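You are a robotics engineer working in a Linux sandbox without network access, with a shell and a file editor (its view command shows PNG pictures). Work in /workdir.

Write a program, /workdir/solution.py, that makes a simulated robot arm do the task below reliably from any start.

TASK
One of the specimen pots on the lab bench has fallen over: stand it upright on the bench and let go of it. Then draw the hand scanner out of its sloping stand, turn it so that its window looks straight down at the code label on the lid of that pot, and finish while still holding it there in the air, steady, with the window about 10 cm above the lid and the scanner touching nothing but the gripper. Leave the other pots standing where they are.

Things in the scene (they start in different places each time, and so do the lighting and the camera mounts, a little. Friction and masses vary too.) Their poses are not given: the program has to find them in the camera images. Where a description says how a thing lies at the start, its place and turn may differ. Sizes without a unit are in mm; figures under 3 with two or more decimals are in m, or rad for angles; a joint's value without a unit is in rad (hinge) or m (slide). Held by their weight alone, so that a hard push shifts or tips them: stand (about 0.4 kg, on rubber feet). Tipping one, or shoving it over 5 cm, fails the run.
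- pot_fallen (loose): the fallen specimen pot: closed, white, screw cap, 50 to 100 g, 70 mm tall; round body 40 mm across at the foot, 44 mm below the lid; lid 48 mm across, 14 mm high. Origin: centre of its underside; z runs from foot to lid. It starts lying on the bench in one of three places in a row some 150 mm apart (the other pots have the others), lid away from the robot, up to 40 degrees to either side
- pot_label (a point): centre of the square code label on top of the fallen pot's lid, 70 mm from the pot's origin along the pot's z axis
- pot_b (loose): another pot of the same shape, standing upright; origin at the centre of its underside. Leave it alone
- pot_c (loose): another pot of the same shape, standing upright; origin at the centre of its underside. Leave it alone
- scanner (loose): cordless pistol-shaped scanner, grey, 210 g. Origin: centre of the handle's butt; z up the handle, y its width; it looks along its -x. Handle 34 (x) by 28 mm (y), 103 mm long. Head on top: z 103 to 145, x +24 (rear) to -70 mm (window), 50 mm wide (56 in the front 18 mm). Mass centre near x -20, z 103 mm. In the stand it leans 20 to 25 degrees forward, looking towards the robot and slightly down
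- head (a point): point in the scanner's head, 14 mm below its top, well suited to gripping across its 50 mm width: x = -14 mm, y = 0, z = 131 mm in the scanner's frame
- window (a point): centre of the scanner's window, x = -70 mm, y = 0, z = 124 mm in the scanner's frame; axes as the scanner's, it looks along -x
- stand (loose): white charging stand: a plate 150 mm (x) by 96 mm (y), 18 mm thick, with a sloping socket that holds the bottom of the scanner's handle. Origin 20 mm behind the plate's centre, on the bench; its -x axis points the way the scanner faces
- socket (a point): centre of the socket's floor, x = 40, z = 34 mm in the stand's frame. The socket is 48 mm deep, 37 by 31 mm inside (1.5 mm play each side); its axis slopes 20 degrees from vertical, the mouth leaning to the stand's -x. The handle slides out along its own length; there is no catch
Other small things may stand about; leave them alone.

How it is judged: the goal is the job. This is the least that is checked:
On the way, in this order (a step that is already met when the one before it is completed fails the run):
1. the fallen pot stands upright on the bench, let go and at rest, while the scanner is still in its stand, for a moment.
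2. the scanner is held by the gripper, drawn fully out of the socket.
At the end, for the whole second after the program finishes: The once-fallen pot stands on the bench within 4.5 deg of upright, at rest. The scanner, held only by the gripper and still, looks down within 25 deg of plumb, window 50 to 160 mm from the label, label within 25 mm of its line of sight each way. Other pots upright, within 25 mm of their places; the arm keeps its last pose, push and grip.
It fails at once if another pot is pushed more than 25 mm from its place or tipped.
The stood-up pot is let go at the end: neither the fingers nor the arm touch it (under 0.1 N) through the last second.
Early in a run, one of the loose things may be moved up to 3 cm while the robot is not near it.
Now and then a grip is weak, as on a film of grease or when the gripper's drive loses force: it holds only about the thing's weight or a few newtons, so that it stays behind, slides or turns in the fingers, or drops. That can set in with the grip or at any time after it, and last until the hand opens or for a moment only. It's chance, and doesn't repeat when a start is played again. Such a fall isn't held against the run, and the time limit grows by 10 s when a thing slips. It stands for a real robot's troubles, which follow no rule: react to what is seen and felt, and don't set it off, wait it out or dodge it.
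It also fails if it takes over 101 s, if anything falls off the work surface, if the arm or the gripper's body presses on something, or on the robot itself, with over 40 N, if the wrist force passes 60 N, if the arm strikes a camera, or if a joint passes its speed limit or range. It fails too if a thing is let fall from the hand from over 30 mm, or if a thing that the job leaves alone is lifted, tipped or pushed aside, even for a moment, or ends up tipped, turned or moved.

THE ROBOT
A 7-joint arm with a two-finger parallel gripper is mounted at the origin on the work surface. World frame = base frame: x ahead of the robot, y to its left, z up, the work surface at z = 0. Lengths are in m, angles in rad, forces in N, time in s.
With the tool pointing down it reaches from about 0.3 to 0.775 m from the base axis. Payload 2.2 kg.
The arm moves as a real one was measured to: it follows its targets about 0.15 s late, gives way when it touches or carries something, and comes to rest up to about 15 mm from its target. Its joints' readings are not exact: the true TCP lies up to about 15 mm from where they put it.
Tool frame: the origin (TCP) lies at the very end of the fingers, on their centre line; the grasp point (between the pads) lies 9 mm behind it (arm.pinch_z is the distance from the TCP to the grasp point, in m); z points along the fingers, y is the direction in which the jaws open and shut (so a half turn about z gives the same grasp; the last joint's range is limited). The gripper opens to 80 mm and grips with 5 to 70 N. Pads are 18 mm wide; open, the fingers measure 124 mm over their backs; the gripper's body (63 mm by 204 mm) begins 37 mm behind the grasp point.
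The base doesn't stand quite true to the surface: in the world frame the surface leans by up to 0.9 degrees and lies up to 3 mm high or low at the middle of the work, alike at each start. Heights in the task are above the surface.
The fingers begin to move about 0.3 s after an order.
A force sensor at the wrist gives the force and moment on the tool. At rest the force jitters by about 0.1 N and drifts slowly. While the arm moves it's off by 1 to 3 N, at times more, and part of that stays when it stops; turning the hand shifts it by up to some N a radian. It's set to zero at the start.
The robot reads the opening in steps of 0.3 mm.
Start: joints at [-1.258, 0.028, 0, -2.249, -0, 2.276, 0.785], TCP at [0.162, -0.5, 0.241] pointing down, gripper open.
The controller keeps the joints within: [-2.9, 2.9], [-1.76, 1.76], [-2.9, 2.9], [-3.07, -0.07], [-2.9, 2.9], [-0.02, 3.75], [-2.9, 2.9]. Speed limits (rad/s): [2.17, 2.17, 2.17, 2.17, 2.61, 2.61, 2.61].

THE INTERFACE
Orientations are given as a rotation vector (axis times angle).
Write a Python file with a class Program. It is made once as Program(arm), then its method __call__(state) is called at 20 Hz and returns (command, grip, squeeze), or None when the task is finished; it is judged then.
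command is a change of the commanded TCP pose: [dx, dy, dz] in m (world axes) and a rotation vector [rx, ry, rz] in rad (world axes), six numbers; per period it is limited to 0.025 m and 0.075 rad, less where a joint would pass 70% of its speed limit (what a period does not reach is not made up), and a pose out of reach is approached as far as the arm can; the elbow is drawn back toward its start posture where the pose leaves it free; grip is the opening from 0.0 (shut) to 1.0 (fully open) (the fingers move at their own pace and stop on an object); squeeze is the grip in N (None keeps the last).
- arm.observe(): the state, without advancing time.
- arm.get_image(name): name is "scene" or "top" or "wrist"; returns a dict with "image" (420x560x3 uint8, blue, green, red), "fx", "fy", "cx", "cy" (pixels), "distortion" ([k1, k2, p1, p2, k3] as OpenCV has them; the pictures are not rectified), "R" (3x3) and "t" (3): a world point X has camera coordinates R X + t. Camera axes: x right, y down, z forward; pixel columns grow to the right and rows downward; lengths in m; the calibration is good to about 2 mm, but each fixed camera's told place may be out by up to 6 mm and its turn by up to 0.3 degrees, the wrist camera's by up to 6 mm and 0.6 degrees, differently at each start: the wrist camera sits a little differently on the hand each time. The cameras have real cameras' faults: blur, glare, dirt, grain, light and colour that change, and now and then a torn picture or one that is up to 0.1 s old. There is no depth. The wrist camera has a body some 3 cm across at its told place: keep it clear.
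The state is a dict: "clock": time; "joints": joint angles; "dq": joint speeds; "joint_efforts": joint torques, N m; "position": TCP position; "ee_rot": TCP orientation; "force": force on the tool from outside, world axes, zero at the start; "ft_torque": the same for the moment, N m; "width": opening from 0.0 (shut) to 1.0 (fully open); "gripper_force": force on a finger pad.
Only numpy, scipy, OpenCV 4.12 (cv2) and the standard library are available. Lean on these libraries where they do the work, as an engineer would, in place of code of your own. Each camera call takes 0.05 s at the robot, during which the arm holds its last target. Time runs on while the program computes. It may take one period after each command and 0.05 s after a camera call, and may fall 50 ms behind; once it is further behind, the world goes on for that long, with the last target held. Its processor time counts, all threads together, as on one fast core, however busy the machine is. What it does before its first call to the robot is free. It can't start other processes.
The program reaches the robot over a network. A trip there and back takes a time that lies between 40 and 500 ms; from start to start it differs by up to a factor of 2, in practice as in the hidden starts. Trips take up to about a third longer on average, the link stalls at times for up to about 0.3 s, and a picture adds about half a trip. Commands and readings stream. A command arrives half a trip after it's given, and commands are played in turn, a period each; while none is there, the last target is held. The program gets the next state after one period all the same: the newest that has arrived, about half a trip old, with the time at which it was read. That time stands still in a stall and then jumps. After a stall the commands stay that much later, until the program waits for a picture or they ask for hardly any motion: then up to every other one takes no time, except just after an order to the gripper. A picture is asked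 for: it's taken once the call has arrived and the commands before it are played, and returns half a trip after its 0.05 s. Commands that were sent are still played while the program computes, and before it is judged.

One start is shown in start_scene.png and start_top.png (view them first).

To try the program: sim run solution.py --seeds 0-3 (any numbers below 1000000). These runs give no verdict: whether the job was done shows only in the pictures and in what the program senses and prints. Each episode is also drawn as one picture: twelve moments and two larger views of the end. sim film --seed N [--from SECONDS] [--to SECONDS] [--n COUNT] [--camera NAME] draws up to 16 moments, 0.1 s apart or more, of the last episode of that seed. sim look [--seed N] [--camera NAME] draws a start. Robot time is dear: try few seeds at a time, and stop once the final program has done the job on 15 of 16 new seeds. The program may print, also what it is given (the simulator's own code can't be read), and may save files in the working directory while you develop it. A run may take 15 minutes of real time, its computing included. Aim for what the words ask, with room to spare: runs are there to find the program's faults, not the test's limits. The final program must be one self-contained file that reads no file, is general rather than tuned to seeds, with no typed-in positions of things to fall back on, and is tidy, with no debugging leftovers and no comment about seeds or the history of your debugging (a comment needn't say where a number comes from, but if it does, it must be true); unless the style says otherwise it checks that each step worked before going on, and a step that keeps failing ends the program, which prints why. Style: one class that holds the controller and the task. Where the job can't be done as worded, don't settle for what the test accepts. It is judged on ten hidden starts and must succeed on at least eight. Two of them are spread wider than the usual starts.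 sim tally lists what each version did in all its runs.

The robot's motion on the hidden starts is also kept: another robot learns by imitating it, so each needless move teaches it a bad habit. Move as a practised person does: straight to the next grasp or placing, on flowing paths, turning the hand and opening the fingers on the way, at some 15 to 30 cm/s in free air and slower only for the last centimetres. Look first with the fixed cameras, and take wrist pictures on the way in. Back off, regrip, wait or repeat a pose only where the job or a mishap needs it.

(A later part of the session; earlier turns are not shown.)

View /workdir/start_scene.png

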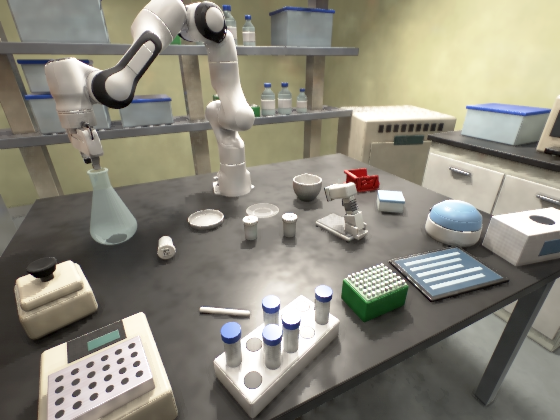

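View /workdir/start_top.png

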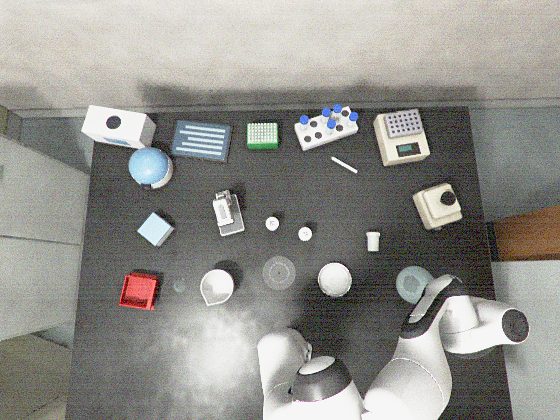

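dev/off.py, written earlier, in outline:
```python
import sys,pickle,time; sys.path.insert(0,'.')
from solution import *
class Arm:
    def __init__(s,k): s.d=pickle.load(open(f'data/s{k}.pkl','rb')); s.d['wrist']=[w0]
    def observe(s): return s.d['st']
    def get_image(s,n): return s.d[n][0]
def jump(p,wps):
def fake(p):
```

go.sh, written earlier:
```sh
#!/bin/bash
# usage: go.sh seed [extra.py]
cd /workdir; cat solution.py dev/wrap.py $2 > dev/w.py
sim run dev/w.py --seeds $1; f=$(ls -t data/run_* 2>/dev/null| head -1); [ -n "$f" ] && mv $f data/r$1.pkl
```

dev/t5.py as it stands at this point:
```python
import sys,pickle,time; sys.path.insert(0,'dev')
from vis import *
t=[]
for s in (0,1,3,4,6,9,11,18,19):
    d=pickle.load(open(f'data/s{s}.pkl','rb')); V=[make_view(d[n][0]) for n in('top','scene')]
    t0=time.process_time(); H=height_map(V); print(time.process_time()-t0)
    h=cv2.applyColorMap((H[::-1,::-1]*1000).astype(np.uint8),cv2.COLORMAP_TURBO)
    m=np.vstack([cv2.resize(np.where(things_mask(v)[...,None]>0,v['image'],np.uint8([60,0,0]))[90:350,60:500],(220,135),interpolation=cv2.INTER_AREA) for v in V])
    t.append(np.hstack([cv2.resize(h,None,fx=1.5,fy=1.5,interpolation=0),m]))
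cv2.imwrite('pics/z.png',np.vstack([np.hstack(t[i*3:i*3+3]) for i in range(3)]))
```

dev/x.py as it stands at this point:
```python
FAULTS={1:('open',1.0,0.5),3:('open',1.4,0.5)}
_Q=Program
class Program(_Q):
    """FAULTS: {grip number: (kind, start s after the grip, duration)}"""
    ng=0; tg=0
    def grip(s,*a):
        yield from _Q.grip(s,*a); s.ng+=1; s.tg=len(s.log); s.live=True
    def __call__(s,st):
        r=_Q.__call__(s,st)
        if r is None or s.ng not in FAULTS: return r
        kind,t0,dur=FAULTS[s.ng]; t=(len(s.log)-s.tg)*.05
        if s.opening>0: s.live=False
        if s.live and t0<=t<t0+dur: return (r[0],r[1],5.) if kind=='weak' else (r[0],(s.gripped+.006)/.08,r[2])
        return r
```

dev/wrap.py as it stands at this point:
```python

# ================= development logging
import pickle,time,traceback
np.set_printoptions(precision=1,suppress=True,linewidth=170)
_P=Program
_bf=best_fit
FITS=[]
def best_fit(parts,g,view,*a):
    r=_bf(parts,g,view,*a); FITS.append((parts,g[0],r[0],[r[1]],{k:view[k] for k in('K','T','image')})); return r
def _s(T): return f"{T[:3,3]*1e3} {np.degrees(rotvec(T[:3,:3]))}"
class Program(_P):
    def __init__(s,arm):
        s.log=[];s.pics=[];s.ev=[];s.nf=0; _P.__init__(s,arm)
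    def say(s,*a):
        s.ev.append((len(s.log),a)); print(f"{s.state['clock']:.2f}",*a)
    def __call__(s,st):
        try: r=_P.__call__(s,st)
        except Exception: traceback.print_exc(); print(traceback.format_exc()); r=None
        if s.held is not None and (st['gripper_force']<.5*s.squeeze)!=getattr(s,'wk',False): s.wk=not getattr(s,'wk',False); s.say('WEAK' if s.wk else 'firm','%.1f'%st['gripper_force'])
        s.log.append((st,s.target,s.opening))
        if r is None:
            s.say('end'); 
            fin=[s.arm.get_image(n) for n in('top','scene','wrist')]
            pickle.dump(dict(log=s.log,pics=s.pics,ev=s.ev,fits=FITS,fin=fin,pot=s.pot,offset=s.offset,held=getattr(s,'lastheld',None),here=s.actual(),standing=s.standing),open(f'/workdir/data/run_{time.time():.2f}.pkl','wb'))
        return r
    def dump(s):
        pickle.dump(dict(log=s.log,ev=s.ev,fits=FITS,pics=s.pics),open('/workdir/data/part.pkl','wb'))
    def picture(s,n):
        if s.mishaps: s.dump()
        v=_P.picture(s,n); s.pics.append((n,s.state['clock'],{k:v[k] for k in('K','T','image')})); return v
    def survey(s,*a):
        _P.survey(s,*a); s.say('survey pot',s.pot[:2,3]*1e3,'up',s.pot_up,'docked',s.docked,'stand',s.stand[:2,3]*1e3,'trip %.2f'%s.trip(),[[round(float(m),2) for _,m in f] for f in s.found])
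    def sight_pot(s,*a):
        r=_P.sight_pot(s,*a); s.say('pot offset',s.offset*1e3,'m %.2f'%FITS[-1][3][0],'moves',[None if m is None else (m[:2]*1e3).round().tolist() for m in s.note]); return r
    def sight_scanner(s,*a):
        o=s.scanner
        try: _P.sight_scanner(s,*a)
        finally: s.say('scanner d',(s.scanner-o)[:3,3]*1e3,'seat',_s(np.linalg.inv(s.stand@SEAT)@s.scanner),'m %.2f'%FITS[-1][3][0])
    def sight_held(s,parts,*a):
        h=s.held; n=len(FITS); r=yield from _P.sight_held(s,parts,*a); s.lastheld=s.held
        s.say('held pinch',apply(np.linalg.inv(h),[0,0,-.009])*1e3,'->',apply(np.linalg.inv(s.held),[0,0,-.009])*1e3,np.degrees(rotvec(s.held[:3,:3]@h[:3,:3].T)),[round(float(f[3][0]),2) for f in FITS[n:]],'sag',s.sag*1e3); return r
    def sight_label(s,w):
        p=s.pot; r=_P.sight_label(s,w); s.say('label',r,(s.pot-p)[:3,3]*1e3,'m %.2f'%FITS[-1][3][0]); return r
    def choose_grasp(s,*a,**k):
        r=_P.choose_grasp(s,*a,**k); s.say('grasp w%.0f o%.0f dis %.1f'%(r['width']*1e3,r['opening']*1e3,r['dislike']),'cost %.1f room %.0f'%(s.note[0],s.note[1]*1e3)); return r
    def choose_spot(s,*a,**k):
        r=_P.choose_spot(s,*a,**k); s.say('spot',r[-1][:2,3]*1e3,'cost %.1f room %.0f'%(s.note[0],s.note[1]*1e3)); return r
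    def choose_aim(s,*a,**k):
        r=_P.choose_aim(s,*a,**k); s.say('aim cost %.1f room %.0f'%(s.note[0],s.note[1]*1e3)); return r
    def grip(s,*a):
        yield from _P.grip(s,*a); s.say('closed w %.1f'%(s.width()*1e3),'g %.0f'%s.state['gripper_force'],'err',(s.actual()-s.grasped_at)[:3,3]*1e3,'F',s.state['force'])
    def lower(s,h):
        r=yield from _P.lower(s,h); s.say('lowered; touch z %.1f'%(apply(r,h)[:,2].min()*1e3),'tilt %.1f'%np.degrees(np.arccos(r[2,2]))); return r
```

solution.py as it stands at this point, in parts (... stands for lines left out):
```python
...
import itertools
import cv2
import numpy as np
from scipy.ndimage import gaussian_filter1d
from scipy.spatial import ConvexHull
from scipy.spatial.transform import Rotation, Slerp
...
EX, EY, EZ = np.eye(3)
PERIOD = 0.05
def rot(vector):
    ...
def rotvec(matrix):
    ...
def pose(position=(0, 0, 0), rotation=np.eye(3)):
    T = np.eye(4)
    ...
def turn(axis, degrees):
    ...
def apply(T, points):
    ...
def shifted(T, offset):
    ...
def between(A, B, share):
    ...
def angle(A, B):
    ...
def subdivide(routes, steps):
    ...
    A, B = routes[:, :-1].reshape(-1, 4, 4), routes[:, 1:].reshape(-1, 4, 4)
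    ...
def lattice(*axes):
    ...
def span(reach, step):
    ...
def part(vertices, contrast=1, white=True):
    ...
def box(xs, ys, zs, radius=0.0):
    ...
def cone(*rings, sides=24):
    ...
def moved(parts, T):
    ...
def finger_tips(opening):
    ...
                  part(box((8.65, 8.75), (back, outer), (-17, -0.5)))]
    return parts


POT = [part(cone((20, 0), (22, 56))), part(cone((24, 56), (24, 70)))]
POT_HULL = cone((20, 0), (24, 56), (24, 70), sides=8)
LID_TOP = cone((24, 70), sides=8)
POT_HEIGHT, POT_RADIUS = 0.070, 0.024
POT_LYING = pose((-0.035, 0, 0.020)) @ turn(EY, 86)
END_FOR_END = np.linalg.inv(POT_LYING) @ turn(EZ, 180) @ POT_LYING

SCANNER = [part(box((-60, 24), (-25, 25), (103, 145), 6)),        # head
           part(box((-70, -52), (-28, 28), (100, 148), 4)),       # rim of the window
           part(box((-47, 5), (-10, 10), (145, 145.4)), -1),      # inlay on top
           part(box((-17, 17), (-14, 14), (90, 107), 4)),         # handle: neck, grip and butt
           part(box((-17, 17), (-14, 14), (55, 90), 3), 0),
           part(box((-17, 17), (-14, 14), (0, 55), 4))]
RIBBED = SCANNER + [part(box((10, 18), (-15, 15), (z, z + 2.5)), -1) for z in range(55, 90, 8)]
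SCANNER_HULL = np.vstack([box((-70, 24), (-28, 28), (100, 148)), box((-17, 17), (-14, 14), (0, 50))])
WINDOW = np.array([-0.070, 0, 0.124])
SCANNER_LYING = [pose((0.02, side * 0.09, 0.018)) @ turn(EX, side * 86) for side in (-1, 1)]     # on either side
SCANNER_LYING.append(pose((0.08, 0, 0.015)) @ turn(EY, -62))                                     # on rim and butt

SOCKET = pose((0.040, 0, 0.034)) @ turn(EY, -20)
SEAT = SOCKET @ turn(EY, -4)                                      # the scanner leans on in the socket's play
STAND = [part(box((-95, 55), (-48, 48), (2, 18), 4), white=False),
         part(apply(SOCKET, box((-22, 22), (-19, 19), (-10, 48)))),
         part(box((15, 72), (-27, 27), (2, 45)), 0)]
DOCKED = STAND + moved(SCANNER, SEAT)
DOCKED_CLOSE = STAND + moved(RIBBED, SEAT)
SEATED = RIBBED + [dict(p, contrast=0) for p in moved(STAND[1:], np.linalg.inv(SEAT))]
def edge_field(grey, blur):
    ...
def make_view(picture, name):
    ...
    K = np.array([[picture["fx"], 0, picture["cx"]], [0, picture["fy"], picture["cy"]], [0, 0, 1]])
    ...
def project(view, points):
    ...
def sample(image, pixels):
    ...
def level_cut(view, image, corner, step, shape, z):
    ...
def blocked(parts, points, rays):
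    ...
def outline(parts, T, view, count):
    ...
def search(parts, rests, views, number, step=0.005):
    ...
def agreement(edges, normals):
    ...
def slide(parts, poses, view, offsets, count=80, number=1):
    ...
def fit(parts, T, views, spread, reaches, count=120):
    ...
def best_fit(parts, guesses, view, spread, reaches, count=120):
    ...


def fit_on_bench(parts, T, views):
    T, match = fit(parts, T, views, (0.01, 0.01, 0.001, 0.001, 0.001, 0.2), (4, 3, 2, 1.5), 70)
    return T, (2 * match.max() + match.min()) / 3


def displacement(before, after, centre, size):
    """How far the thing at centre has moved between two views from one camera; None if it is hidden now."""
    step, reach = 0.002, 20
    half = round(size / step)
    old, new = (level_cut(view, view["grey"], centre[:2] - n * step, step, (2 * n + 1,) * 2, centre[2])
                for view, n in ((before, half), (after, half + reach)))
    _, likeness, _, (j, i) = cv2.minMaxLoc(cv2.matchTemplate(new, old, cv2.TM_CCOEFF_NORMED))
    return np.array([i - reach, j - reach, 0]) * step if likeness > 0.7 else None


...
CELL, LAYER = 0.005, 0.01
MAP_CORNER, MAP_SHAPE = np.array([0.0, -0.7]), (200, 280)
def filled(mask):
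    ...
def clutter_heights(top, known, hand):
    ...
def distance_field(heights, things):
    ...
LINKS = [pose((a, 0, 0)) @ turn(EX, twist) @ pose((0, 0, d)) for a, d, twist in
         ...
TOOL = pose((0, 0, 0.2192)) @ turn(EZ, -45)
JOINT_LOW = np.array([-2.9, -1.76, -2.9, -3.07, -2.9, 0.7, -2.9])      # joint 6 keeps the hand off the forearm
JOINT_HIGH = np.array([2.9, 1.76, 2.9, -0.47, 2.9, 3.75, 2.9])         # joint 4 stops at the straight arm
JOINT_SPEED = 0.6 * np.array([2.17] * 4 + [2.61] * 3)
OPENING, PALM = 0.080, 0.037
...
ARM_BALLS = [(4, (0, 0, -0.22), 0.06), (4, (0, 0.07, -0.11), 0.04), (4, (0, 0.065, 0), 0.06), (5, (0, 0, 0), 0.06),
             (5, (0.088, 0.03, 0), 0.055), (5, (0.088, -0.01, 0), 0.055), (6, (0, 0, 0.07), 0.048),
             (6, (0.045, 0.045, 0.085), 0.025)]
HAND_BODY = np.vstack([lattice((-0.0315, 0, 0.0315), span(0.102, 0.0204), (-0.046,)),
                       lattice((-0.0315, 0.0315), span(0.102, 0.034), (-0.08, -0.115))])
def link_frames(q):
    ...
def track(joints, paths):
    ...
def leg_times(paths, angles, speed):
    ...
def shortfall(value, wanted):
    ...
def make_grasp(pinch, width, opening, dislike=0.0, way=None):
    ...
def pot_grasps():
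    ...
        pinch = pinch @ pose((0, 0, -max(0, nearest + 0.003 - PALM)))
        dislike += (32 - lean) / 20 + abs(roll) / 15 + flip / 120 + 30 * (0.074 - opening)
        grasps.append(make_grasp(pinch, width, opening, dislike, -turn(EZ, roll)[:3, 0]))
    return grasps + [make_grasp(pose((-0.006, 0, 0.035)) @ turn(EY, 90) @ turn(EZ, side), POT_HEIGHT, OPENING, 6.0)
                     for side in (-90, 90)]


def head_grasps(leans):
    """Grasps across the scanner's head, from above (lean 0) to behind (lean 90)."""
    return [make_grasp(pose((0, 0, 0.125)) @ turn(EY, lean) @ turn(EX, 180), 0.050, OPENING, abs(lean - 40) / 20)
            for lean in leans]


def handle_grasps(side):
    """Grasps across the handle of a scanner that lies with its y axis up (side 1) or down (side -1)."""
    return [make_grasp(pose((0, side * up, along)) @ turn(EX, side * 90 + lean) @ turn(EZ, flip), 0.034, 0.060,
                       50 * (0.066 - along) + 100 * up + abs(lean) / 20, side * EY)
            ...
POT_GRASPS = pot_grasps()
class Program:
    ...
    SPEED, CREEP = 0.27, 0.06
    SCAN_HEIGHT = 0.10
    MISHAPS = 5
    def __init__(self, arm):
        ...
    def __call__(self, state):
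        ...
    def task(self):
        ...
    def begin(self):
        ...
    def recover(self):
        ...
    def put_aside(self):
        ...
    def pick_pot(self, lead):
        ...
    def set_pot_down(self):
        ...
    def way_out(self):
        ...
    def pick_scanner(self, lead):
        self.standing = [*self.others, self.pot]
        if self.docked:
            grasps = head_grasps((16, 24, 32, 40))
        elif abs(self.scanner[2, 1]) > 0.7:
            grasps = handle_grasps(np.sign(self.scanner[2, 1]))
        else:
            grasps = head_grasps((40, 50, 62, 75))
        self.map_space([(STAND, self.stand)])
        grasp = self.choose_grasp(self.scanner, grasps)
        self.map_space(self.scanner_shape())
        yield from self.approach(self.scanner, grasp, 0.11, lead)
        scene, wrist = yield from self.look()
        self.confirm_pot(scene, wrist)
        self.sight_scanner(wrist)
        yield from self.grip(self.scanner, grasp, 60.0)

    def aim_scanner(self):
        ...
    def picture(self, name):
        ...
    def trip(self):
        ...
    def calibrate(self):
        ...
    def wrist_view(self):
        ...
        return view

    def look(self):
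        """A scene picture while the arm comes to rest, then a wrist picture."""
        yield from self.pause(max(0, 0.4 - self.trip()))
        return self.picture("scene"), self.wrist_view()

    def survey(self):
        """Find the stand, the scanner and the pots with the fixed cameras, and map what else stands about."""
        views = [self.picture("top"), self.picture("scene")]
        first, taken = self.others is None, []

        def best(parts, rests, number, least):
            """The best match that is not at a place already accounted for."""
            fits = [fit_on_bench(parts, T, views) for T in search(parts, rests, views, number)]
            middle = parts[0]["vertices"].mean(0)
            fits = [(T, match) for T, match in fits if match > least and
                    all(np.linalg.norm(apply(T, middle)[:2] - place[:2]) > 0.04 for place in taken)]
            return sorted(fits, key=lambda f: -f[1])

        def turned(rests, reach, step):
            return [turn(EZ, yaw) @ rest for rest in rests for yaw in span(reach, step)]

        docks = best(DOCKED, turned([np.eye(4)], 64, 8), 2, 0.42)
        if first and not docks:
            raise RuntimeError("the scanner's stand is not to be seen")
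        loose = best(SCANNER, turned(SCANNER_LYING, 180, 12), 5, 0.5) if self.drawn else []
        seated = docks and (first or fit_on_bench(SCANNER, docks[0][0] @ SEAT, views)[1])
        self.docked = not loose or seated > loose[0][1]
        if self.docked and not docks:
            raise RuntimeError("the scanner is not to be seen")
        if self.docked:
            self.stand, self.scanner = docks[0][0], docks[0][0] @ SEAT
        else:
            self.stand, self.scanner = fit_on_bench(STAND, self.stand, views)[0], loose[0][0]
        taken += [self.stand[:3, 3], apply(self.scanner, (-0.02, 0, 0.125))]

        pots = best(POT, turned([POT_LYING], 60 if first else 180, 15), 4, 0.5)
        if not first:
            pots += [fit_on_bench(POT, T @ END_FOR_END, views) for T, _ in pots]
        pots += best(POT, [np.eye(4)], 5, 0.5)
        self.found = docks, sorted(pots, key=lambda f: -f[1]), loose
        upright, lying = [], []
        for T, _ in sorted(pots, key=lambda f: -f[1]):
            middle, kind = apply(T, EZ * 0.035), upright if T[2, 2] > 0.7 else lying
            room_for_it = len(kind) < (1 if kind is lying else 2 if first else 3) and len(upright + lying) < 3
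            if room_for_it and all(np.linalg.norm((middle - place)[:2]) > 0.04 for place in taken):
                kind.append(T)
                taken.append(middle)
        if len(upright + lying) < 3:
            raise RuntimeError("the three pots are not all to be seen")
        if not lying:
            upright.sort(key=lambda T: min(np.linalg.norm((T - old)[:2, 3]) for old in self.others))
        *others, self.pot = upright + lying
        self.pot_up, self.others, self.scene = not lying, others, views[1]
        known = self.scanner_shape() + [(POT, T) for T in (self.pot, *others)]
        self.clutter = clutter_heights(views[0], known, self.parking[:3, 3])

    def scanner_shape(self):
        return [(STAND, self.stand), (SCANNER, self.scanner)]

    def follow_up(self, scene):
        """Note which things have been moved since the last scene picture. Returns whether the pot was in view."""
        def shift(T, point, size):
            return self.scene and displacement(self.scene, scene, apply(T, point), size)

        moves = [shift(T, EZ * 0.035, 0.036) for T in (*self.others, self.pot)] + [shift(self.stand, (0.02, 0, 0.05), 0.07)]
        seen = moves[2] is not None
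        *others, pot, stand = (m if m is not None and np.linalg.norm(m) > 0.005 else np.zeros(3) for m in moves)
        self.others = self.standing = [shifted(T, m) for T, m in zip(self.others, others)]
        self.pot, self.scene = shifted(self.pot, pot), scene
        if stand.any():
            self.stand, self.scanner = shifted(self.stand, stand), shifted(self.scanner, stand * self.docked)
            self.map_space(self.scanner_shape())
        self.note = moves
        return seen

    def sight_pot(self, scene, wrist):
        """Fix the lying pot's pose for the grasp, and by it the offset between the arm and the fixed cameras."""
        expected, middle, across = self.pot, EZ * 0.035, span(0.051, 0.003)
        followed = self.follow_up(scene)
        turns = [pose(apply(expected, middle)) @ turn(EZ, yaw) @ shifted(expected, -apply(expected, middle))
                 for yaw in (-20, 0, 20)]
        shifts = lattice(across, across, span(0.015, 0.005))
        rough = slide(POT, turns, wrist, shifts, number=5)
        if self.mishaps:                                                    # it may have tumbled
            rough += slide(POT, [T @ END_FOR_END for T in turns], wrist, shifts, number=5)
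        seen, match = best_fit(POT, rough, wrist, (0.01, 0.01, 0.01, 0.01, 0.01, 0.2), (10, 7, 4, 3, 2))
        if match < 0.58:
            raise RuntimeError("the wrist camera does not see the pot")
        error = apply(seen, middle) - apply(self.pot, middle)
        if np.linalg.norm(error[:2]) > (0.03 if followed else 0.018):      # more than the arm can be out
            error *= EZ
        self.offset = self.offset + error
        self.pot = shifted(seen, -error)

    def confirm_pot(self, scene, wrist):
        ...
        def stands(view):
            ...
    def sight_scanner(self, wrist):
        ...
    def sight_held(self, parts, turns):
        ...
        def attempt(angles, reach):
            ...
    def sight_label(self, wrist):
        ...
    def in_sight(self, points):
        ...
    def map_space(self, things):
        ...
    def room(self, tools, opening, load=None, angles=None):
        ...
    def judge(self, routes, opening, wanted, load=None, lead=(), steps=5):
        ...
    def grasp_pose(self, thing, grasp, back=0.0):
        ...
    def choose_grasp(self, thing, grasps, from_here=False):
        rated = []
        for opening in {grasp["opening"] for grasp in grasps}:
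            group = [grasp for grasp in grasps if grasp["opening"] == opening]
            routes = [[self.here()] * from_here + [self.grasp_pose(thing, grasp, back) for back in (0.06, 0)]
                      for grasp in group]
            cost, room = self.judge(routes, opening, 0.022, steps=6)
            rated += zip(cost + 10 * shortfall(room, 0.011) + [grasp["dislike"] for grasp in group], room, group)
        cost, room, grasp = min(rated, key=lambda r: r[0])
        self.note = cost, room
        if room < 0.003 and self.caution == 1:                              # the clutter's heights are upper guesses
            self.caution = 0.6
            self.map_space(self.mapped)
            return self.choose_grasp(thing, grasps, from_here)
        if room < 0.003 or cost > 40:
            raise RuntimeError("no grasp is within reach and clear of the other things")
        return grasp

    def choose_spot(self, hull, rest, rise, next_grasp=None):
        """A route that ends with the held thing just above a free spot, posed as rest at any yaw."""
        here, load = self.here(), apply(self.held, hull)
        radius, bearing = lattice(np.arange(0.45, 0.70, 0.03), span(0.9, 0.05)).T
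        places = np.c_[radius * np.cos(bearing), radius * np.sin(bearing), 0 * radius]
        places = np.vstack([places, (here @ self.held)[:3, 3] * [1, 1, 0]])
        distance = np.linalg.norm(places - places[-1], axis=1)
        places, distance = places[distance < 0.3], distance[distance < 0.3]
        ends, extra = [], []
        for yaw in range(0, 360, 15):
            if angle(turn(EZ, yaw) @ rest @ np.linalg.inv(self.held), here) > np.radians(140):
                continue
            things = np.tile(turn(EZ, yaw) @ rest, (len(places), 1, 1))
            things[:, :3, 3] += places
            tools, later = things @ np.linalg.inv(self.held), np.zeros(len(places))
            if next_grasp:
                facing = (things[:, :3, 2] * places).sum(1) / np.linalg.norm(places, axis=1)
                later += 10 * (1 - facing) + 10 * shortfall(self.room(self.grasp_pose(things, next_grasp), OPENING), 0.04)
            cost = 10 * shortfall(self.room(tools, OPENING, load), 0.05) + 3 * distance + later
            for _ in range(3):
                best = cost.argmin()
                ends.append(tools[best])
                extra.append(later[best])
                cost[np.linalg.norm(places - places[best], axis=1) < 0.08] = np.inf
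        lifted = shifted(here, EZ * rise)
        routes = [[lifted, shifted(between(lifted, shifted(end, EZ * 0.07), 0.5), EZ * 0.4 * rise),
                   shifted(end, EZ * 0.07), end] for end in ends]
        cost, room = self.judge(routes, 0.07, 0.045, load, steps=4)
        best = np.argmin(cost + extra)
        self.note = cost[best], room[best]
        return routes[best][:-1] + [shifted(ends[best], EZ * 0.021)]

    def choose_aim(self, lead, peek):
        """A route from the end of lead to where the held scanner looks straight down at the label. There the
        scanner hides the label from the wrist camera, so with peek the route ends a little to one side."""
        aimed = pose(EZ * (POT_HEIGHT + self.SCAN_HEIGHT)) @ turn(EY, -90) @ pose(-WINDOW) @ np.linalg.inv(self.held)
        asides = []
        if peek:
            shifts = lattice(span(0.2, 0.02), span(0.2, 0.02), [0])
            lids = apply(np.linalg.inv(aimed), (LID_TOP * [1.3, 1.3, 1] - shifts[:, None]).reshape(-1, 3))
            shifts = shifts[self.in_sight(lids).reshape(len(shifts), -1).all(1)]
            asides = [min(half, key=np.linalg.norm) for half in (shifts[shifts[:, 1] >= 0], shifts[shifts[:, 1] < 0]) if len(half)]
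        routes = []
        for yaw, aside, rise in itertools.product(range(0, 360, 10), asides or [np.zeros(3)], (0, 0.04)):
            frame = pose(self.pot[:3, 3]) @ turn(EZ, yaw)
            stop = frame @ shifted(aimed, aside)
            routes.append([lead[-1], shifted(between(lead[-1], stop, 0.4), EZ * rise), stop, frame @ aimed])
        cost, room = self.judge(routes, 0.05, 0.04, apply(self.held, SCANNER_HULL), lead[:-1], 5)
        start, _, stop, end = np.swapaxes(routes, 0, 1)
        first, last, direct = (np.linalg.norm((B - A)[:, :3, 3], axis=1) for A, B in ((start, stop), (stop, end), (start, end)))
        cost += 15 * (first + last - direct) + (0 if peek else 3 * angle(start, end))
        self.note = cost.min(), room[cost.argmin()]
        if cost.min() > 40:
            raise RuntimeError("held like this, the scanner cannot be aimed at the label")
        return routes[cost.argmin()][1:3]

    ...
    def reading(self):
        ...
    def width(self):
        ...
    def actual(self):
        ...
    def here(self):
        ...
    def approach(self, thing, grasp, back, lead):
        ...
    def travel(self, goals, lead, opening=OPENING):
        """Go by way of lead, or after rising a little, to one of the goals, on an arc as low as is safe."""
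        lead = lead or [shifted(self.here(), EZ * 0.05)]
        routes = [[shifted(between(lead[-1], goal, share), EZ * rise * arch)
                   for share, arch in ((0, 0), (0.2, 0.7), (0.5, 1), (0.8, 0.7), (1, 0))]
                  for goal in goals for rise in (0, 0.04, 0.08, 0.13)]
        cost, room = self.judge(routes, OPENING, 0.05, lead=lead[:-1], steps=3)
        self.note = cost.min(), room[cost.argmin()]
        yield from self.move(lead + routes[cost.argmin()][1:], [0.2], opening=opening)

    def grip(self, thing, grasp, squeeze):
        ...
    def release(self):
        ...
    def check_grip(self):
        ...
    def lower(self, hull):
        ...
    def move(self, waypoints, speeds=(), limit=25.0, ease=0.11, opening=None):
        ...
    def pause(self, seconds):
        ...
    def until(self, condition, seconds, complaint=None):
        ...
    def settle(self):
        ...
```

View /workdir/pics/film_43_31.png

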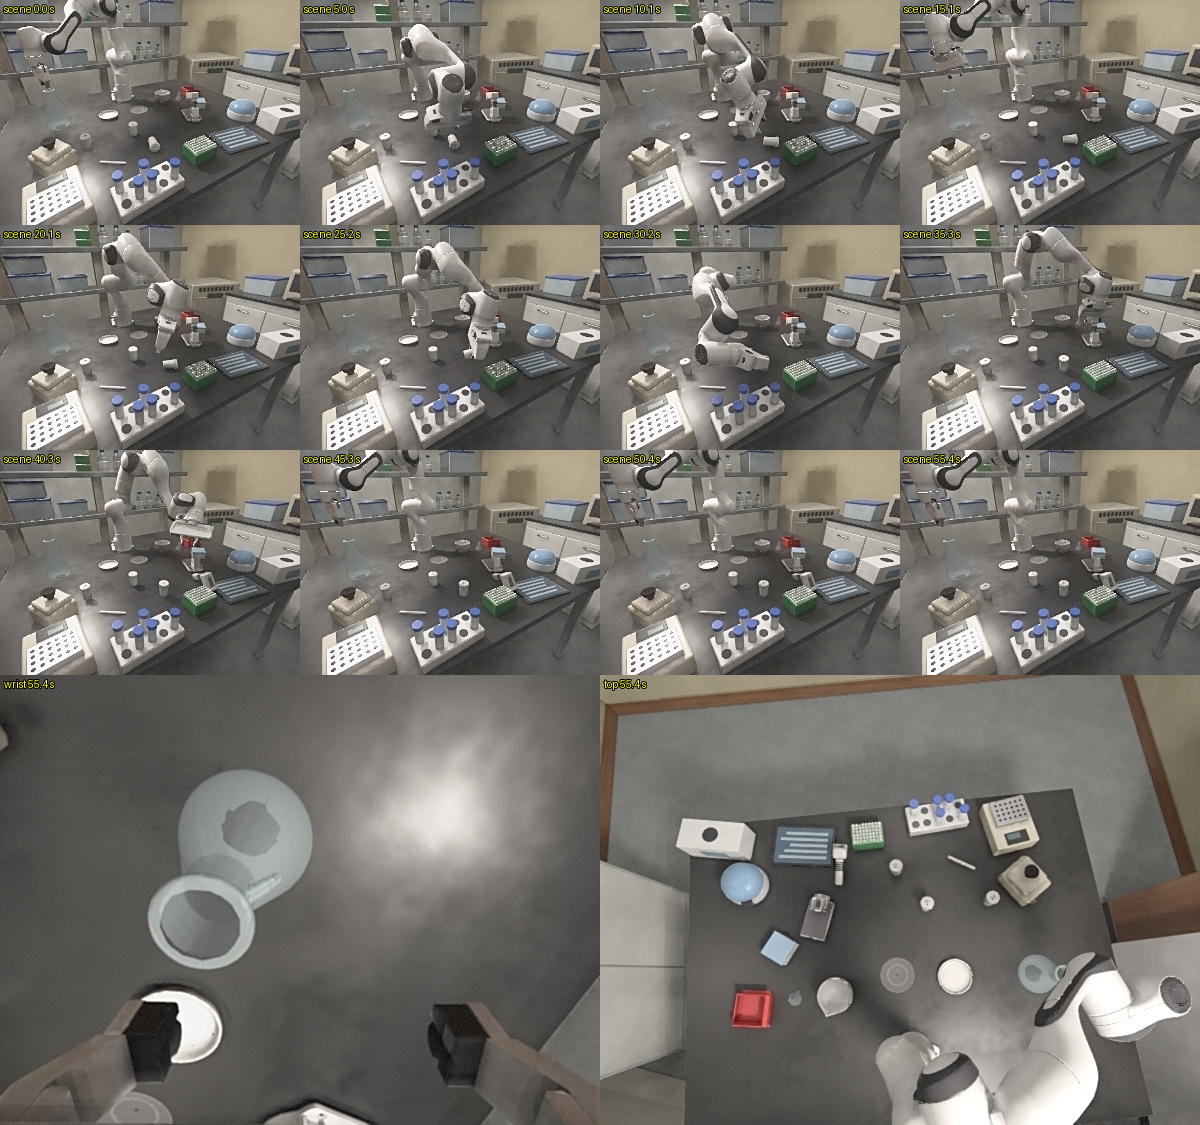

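```bash
cd /workdir && cat > dev/t9.py <<'E'
import sys,pickle; sys.path.insert(0,'.')
from solution import *
np.set_printoptions(precision=3,suppress=True,linewidth=170)
d=pickle.load(open('data/r31.pkl','rb'))
class Arm:
    pinch_z=.0088
    def observe(s): return d['log'][0][0]
def mk(n,v):
    fine,coarse,shift,slack=dict(top=(0.8, 1.2, 1.5, 1), scene=(0.8, 1.2, 2.5, 5), wrist=(1.2, 3, 0.2, 1))[n]
    g=cv2.cvtColor(v['image'].astype(np.float32),cv2.COLOR_BGR2GRAY)
    return dict(v,grey=g,shift=shift,slack=slack,edges=edge_field(g,fine),coarse=edge_field(g,coarse))
p=Program(Arm()); P=d['pics']
q=[mk(n,v) for n,t,v in P[1:3]]+[mk(n,v) for n,t,v in P[-2:]]
p.picture=lambda n:q.pop(0)
p.camera=np.array([.06,0,-.08]); p.survey(); p.drawn=True; p.survey()
print(p.scanner); p.standing=[*p.others,p.pot]
for c in (1,.6,.3):
    p.caution=c; p.map_space([(STAND,p.stand)])
    for g in head_grasps((20,30,40,50,62,75,90)):
        r=[[p.grasp_pose(p.scanner,g,b) for b in (.06,0)]]
        r.append([T@turn(EZ,180) for T in r[0]])
        print(c,*p.judge(r,.08,.022))
im=cv2.resize(np.uint8(p.clutter*1500)[::-1,::-1],None,fx=4,fy=4,interpolation=0); cv2.imwrite('pics/z.png',im)
E
python dev/t9.py
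```

View /workdir/pics/z.png

```text
[[-0.463 -0.159  0.872  0.644]
 [ 0.075 -0.987 -0.141  0.209]
 [ 0.883 -0.     0.469  0.015]
 [ 0.     0.     0.     1.   ]]
1 [1443.944 1277.924] [-0.107 -0.09 ]
1 [1533.182 1173.434] [-0.105 -0.087]
1 [552.385 882.143] [0. 0.]
1 [1002.915  233.142] [-0.103  0.   ]
1 [403.548  13.171] [0. 0.]
1 [387.447   8.206] [0.005 0.005]
1 [323.871   6.211] [0.007 0.007]
0.6 [1443.944 1277.924] [-0.107 -0.09 ]
0.6 [1533.182 1173.434] [-0.105 -0.087]
0.6 [548.239 874.483] [0.001 0.006]
0.6 [1000.325  220.541] [-0.103  0.028]
0.6 [391.161   0.784] [0.036 0.036]
0.6 [380.012   0.771] [0.037 0.037]
0.6 [318.131   0.471] [0.036 0.036]
0.3 [1443.944 1277.924] [-0.107 -0.09 ]
0.3 [1533.182 1173.434] [-0.105 -0.087]
0.3 [548.239 874.483] [0.001 0.006]
0.3 [1000.325  220.541] [-0.103  0.05 ]
0.3 [391.161   0.784] [0.056 0.056]
0.3 [380.012   0.771] [0.051 0.051]
0.3 [318.131   0.471] [0.05 0.05]
```

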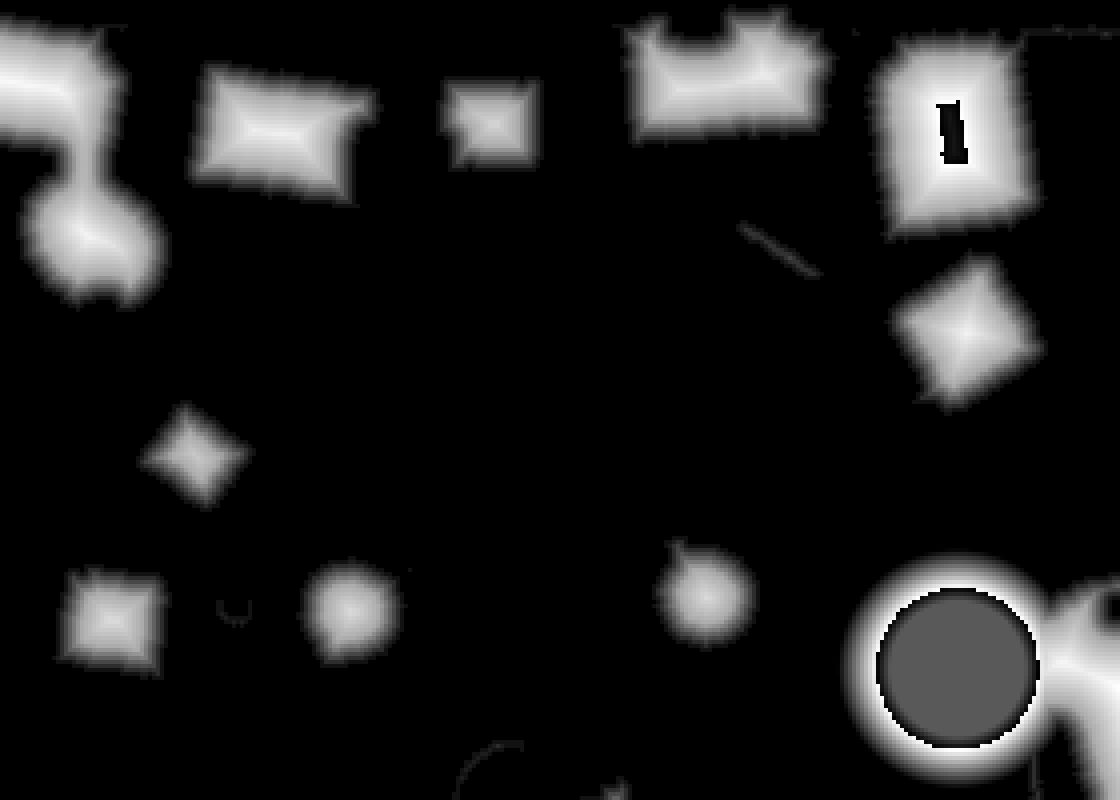

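```bash
cd /workdir && python - <<'E'
s=open('solution.py').read()
s=s.replace('''def head_grasps(leans):
    """Grasps across the scanner's head, from above (lean 0) to behind (lean 90)."""
    return [make_grasp(pose((0, 0, 0.125)) @ turn(EY, lean) @ turn(EX, 180), 0.050, OPENING, abs(lean - 40) / 20)
            for lean in leans]
''','''def head_grasps(leans, flips=(0,)):
    """Grasps across the scanner's head, from above (lean 0) to behind (lean 90)."""
    return [make_grasp(pose((0, 0, 0.125)) @ turn(EY, lean) @ turn(EX, 180) @ turn(EZ, flip), 0.050, OPENING,
                       abs(lean - 40) / 40 + flip / 180)
            for lean, flip in itertools.product(leans, flips)]
'''.replace("abs(lean - 40) / 40","abs(lean - 40) / 20"))
s=s.replace("head_grasps((40, 50, 62, 75))","head_grasps((40, 50, 62, 75, 90), (0, 180))")
open('solution.py','w').write(s)
E
f(){ (echo "FAULTS=$2"; cat dev/inj.py) > dev/x.py; dev/go.sh $1 dev/x.py; }; f 31 "{1:('open',1.0,0.5),3:('open',1.4,0.5)}"
```

```text
seed 31: ran (75.56 s, 4.62 s of it while the program computed)
  peaks (forces smoothed over 0.04 s; joint_speed as a share of its limit): {'wrist_N': 6.01, 'joint_speed': 0.62}
  printed:
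    0.84 survey pot [637.3 -65.2] up False docked True stand [530.5 289.9] trip 0.30 [[0.76, 0.6], [0.84, 0.79, 0.7, 0.7, 0.59, 0.59, 0.51], []]
    1.12 grasp w43 o74 dis 0.0 cost 0.5 room 27
    5.17 pot offset [  1.4 -12.3   4.7] m 0.81 moves [None, None, [-18.0, 8.0], [-2.0, 0.0]]
    5.17 grasp w43 o74 dis 0.0 cost 0.4 room 42
    8.27 closed w 42.9 g 13 err [ 2.2 -0.  -1.2] F [-0.2  0.  -0.2]
    8.27 spot [690.1   6.5] cost 3.2 room 41
    9.96 WEAK 0.2
    10.7 s: the thing slipped out of the fingers
    16.23 survey pot [687.2  -1.2] up False docked True stand [530.7 289.8] trip 0.32 [[0.76, 0.6], [0.83, 0.79, 0.78, 0.7, 0.59, 0.56, 0.56, 0.55, 0.55, 0.51, 0.5, 0.46], []]
    16.23 grasp w43 o74 dis 1.5 cost 5.4 room 11
    21.21 pot offset [ 5.6 -8.5  8.3] m 0.81 moves [[0.0, 0.0], [-2.0, 0.0], [-2.0, -2.0], None]
    21.21 grasp w43 o74 dis 1.5 cost 3.2 room 15
    24.52 closed w 42.0 g 25 err [-0.7  0.   0.7] F [-0.3 -0.  -0.2]
    24.52 spot [592.6  66.2] cost 3.8 room 30
    24.52 firm 25.0
    27.68 held pinch [-1.   0.2 38.8] -> [ 0.7 -0.2 35.8] [0.2 0.4 0.3] [0.77] sag [-1.6 -0.1  3.4]
    29.79 lowered; touch z -4.9 tilt 1.0
    29.79 grasp w50 o80 dis 0.0 cost 0.2 room 64
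    33.93 scanner d [-5.6 -3.3 -1.9] seat [-0.5 -0.5 -0.1] [-0.2  0.1  0.2] m 0.74
    37.07 closed w 49.3 g 59 err [-0.9 -0.1  0.4] F [-0.8 -0.7  1.5]
    37.07 aim cost 7.7 room 21
    39.02 WEAK 0.1
    39.7 s: the thing slipped out of the fingers
    44.9 s: the scanner is not to be seen
    47.14 survey pot [609.4  57.7] up True docked True stand [537.6 298.2] trip 0.33 [[0.43], [0.83, 0.79, 0.71, 0.59, 0.57, 0.56, 0.56, 0.55, 0.52, 0.51, 0.46], []]
    47.14 grasp w50 o80 dis 0.0 cost 1.0 room 63
    52.80 scanner d [0. 0. 0.] seat [-0.  0.  0.] [ 0. -0.  0.] m 0.21
    52.8 s: the wrist camera does not see the scanner
    57.65 survey pot [609.3  57.7] up True docked True stand [535.8 299.3] trip 0.34 [[0.42], [0.83, 0.79, 0.71, 0.59, 0.59, 0.56, 0.56, 0.56, 0.55, 0.52, 0.51, 0.46], []]
    57.65 grasp w50 o80 dis 0.0 cost 0.6 room 63
    62.93 scanner d [0. 0. 0.] seat [ 0. -0. -0.] [-0. -0. -0.] m 0.21
    62.9 s: the wrist camera does not see the scanner
    67.75 survey pot [610.5  57.6] up True docked True stand [535.8 299.7] trip 0.34 [[0.43], [0.83, 0.79, 0.71, 0.69, 0.59, 0.58, 0.58, 0.56, 0.56, 0.55, 0.52, 0.46], []]
    67.75 grasp w50 o80 dis 0.0 cost 0.6 room 63
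    73.14 scanner d [0. 0. 0.] seat [0. 0. 0.] [-0. -0.  0.] m 0.21
    73.1 s: the wrist camera does not see the scanner
    Giving up: too many steps went wrong.
    73.14 end
seed 31 drawn, picture: /workdir/pics/film_44_31.png
1 run
```

View /workdir/pics/film_44_31.png

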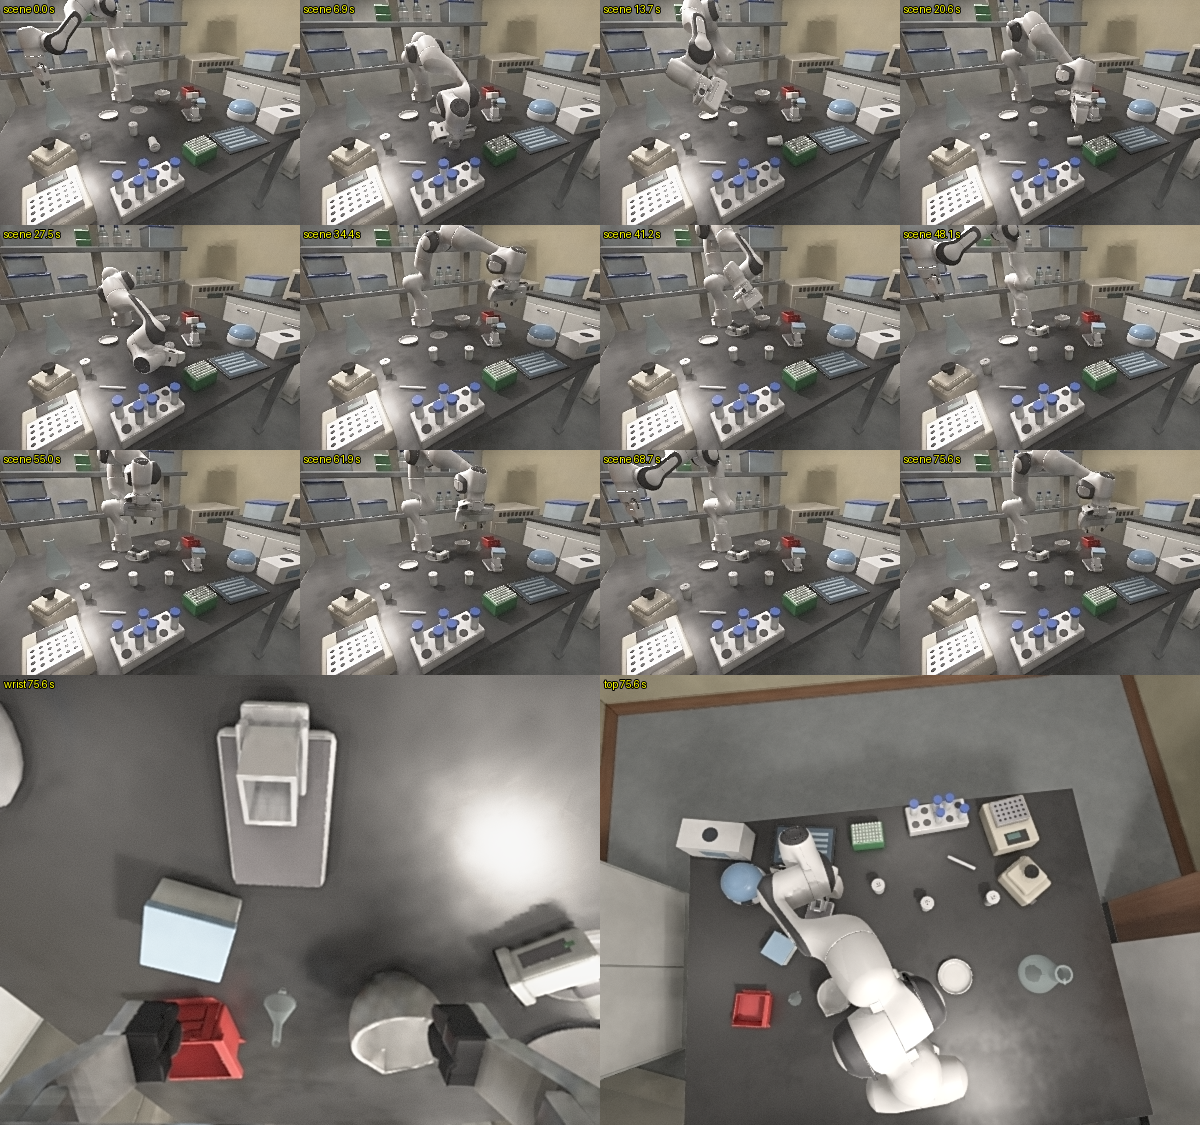

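```bash
cd /workdir && cp solution.py dev/sol_v11.py && python - <<'E'
s=open('solution.py').read()
a=s.index("    def survey(self):"); b=s.index("    def scanner_shape(self):")
s=s[:a]+'''    def survey(self):
        """Find the stand, the scanner and the pots with the fixed cameras, and map what else stands about."""
        top, scene = self.picture("top"), self.picture("scene")
        self.find_scanner([top, scene])
        self.find_pots([top, scene])
        known = self.scanner_shape() + [(POT, T) for T in (self.pot, *self.others)]
        self.scene, self.clutter = scene, clutter_heights(top, known, self.parking[:3, 3])

    def find_scanner(self, views):
        """The scanner is in its stand unless it has been drawn and has fallen."""
        if not self.drawn:
            docks = sightings(DOCKED, [np.eye(4)], span(64, 8), views, 2, 0.42)
            if not docks:
                raise RuntimeError("the scanner's stand is not to be seen")
            self.stand = docks[0][0]
            self.scanner = self.stand @ SEAT
            return
        self.stand = fit_on_bench(STAND, self.stand, views)[0]
        seated = self.stand @ SEAT, fit_on_bench(SCANNER, self.stand @ SEAT, views)[1]
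        loose = [(T, match) for T, match in sightings(SCANNER, SCANNER_LYING, span(180, 12), views, 5, 0.5)
                 if apart(apply(T, SCANNER_MIDDLE), [self.stand[:3, 3]])]
        self.docked = not loose or seated[1] > loose[0][1]
        self.scanner, match = seated if self.docked else loose[0]
        if match < 0.45:
            raise RuntimeError("the scanner is not to be seen within reach")

    def find_pots(self, views):
        """At first one pot lies with its lid away from the robot. Later it may lie any way, or stand."""
        first = self.others is None
        found = sightings(POT, [POT_LYING], span(60 if first else 180, 15), views, 4, 0.5)
        if not first:
            found += [fit_on_bench(POT, T @ END_FOR_END, views) for T, _ in found]
        found += sightings(POT, [np.eye(4)], [0], views, 5, 0.5)
        upright, lying, taken = [], [], [self.stand[:3, 3], apply(self.scanner, SCANNER_MIDDLE)]
        for T, _ in sorted(found, key=lambda f: -f[1]):
            kind, most = (upright, 2 if first else 3) if T[2, 2] > 0.7 else (lying, 1)
            if len(kind) < most and len(upright + lying) < 3 and apart(apply(T, POT_MIDDLE), taken):
                kind.append(T)
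                taken.append(apply(T, POT_MIDDLE))
        if len(upright + lying) < 3:
            raise RuntimeError("the three pots are not all to be seen")
        if not lying:
            upright.sort(key=lambda T: min(np.linalg.norm((T - old)[:2, 3]) for old in self.others))
        *self.others, self.pot = upright + lying
        self.pot_up = not lying

'''+s[b:]
s=s.replace('''def displacement(before''','''def sightings(parts, rests, yaws, views, number, least):
    """Poses of a thing on the bench that match the pictures by more than least, with their matches, best first."""
    guesses = search(parts, [turn(EZ, yaw) @ rest for rest in rests for yaw in yaws], views, number)
    fits = [fit_on_bench(parts, T, views) for T in guesses]
    return sorted((f for f in fits if f[1] > least), key=lambda f: -f[1])


def apart(place, others):
    return all(np.linalg.norm((place - other)[:2]) > 0.04 for other in others)


def displacement(before''')
s=s.replace("POT_HEIGHT, POT_RADIUS = 0.070, 0.024\n","POT_HEIGHT, POT_RADIUS, POT_MIDDLE = 0.070, 0.024, 0.035 * EZ\n")
s=s.replace("WINDOW = np.array([-0.070, 0, 0.124])\n","WINDOW, SCANNER_MIDDLE = np.array([-0.070, 0, 0.124]), np.array([-0.02, 0, 0.124])\n")
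s=s.replace('''        moves = [shift(T, EZ * 0.035, 0.036) for T in (*self.others, self.pot)] + [shift(self.stand, (0.02, 0, 0.05), 0.07)]
        seen = moves[2] is not None
''','''        moves = [shift(T, POT_MIDDLE, 0.036) for T in (*self.others, self.pot)]
        seen = moves[-1] is not None
        moves.append(shift(self.stand, (0.02, 0, 0.05), 0.07))
''')
s=s.replace("        self.note = moves\n","")
s=s.replace('''        expected, middle, across = self.pot, EZ * 0.035, span(0.051, 0.003)
        followed = self.follow_up(scene)
        turns = [pose(apply(expected, middle)) @ turn(EZ, yaw) @ shifted(expected, -apply(expected, middle))
                 for yaw in (-20, 0, 20)]
''','''        middle, across = apply(self.pot, POT_MIDDLE), span(0.051, 0.003)
        turns = [pose(middle) @ turn(EZ, yaw) @ shifted(self.pot, -middle) for yaw in (-20, 0, 20)]
        followed = self.follow_up(scene)
''')
s=s.replace("error = apply(seen, middle) - apply(self.pot, middle)","error = apply(seen, POT_MIDDLE) - apply(self.pot, POT_MIDDLE)")
s=s.replace("        cost, room, grasp = min(rated, key=lambda r: r[0])\n        self.note = cost, room\n","        cost, room, grasp = min(rated, key=lambda r: r[0])\n")
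s=s.replace('''        cost, room = self.judge(routes, 0.07, 0.045, load, steps=4)
        best = np.argmin(cost + extra)
        self.note = cost[best], room[best]
''','''        best = np.argmin(self.judge(routes, 0.07, 0.045, load, steps=4)[0] + extra)
''')
s=s.replace("        cost, room = self.judge(routes, 0.05, 0.04, apply(self.held, SCANNER_HULL), lead[:-1], 5)","        cost, _ = self.judge(routes, 0.05, 0.04, apply(self.held, SCANNER_HULL), lead[:-1])")
s=s.replace("        self.note = cost.min(), room[cost.argmin()]\n","")
s=s.replace("        cost, room = self.judge(routes, OPENING, 0.05, lead=lead[:-1], steps=3)","        cost, _ = self.judge(routes, OPENING, 0.05, lead=lead[:-1], steps=3)")
open('solution.py','w').write(s)

w=open('dev/wrap.py').read()
w=w.replace(",[[round(float(m),2) for _,m in f] for f in s.found])",",SG[-3:],'scanner',_s(s.scanner))")
w=w.replace("def _s(T)","_sg=sightings\nSG=[]\ndef sightings(*a):\n    r=_sg(*a); SG.append([round(float(m),2) for _,m in r]); return r\ndef _s(T)")
w=w.replace("r=_P.sight_pot(s,*a); s.say(","o=s.pot; r=_P.sight_pot(s,*a); s.say(").replace("'moves',[None if m is None else (m[:2]*1e3).round().tolist() for m in s.note]","'moved',(s.pot-o)[:3,3]*1e3")
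w=w.replace("    def dump(s):","    def judge(s,*a,**k):\n        c,r=_P.judge(s,*a,**k); s.note=c.min(),r[c.argmin()]; return c,r\n    def dump(s):")
open('dev/wrap.py','w').write(w)
E
grep -n "note\|self.found" solution.py; awk 'length>120{print FILENAME": "FNR": "length}' solution.py; python -m pyflakes solution.py 2>&1 | head
cat > dev/t9.py <<'E'
import sys,pickle; sys.path.insert(0,'.'); sys.path.insert(0,'dev')
from off import *
for k in range(24):
    p=Program(Arm(k)); p.calibrate(); p.survey(); v=[p.picture('top'),p.picture('scene')]
    st=fit_on_bench(STAND,p.stand,v)[0]
    print(k,'seated %.2f'%fit_on_bench(SCANNER,st@SEAT,v)[1],(st-p.stand)[:3,3]*1e3,end=' ')
    p.drawn=True; pot=p.pot; p.survey(); print(p.docked,(p.pot-pot)[:3,3]*1e3)
d=pickle.load(open('data/r31.pkl','rb'))
def mk(n,v):
    fine,coarse,shift,slack=dict(top=(0.8, 1.2, 1.5, 1), scene=(0.8, 1.2, 2.5, 5), wrist=(1.2, 3, 0.2, 1))[n]
    g=cv2.cvtColor(v['image'].astype(np.float32),cv2.COLOR_BGR2GRAY)
    return dict(v,grey=g,shift=shift,slack=slack,edges=edge_field(g,fine),coarse=edge_field(g,coarse))
P=d['pics']; idx=[i for i,x in enumerate(P) if x[0]=='top']
for i in idx:
    v=[mk(n,x) for n,t,x in P[i:i+2]]
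    if i==idx[0]: p.drawn=False; p.find_scanner(v); S=p.stand
    st=fit_on_bench(STAND,S,v)[0]; print(P[i][1],fit_on_bench(SCANNER,st@SEAT,v)[1],(st-S)[:3,3]*1e3)
E
python dev/t9.py
```

```text
679:        """A wrist picture, placed in the fixed cameras' frame. The arm is at rest, so its sag is noted too."""
solution.py: 357: 121
solution.py: 377: 122
solution.py: 391: 122
solution.py: 859: 121
solution.py: 917: 122
solution.py: 939: 131
solution.py: 947: 128
solution.py: 972: 122
solution.py: 1002: 122
0 seated 0.60 [-0.82  1.2   0.14] True [-0.18  0.16 -0.02]
1 seated 0.53 [-1.98  1.29 -0.01] False [0. 0. 0.]
2 seated 0.70 [-0.89  0.76  0.11] True [0. 0. 0.]
3 seated 0.67 [-1.67  0.71  0.03] True [0. 0. 0.]
4 seated 0.74 [-1.07  0.35  0.16] True [0. 0. 0.]
5 seated 0.52 [-2.05  1.2   0.12] True [0. 0. 0.]
6 seated 0.62 [-1.64  0.76  0.04] True [0. 0. 0.]
7 seated 0.69 [-2.61  2.35  0.09] True [0. 0. 0.]
8 seated 0.71 [-1.34  1.18 -0.01] True [0. 0. 0.]
9 seated 0.45 [-1.47  1.68  0.19] 
Traceback (most recent call last):
  File "/workdir/dev/t9.py", line 7, in <module>
    p.drawn=True; pot=p.pot; p.survey(); print(p.docked,(p.pot-pot)[:3,3]*1e3)
                             ~~~~~~~~^^
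  File "/workdir/solution.py", line 694, in survey
    self.find_scanner([top, scene])
    ~~~~~~~~~~~~~~~~~^^^^^^^^^^^^^^
  File "/workdir/solution.py", line 715, in find_scanner
    raise RuntimeError("the scanner is not to be seen within reach")
RuntimeError: the scanner is not to be seen within reach
```

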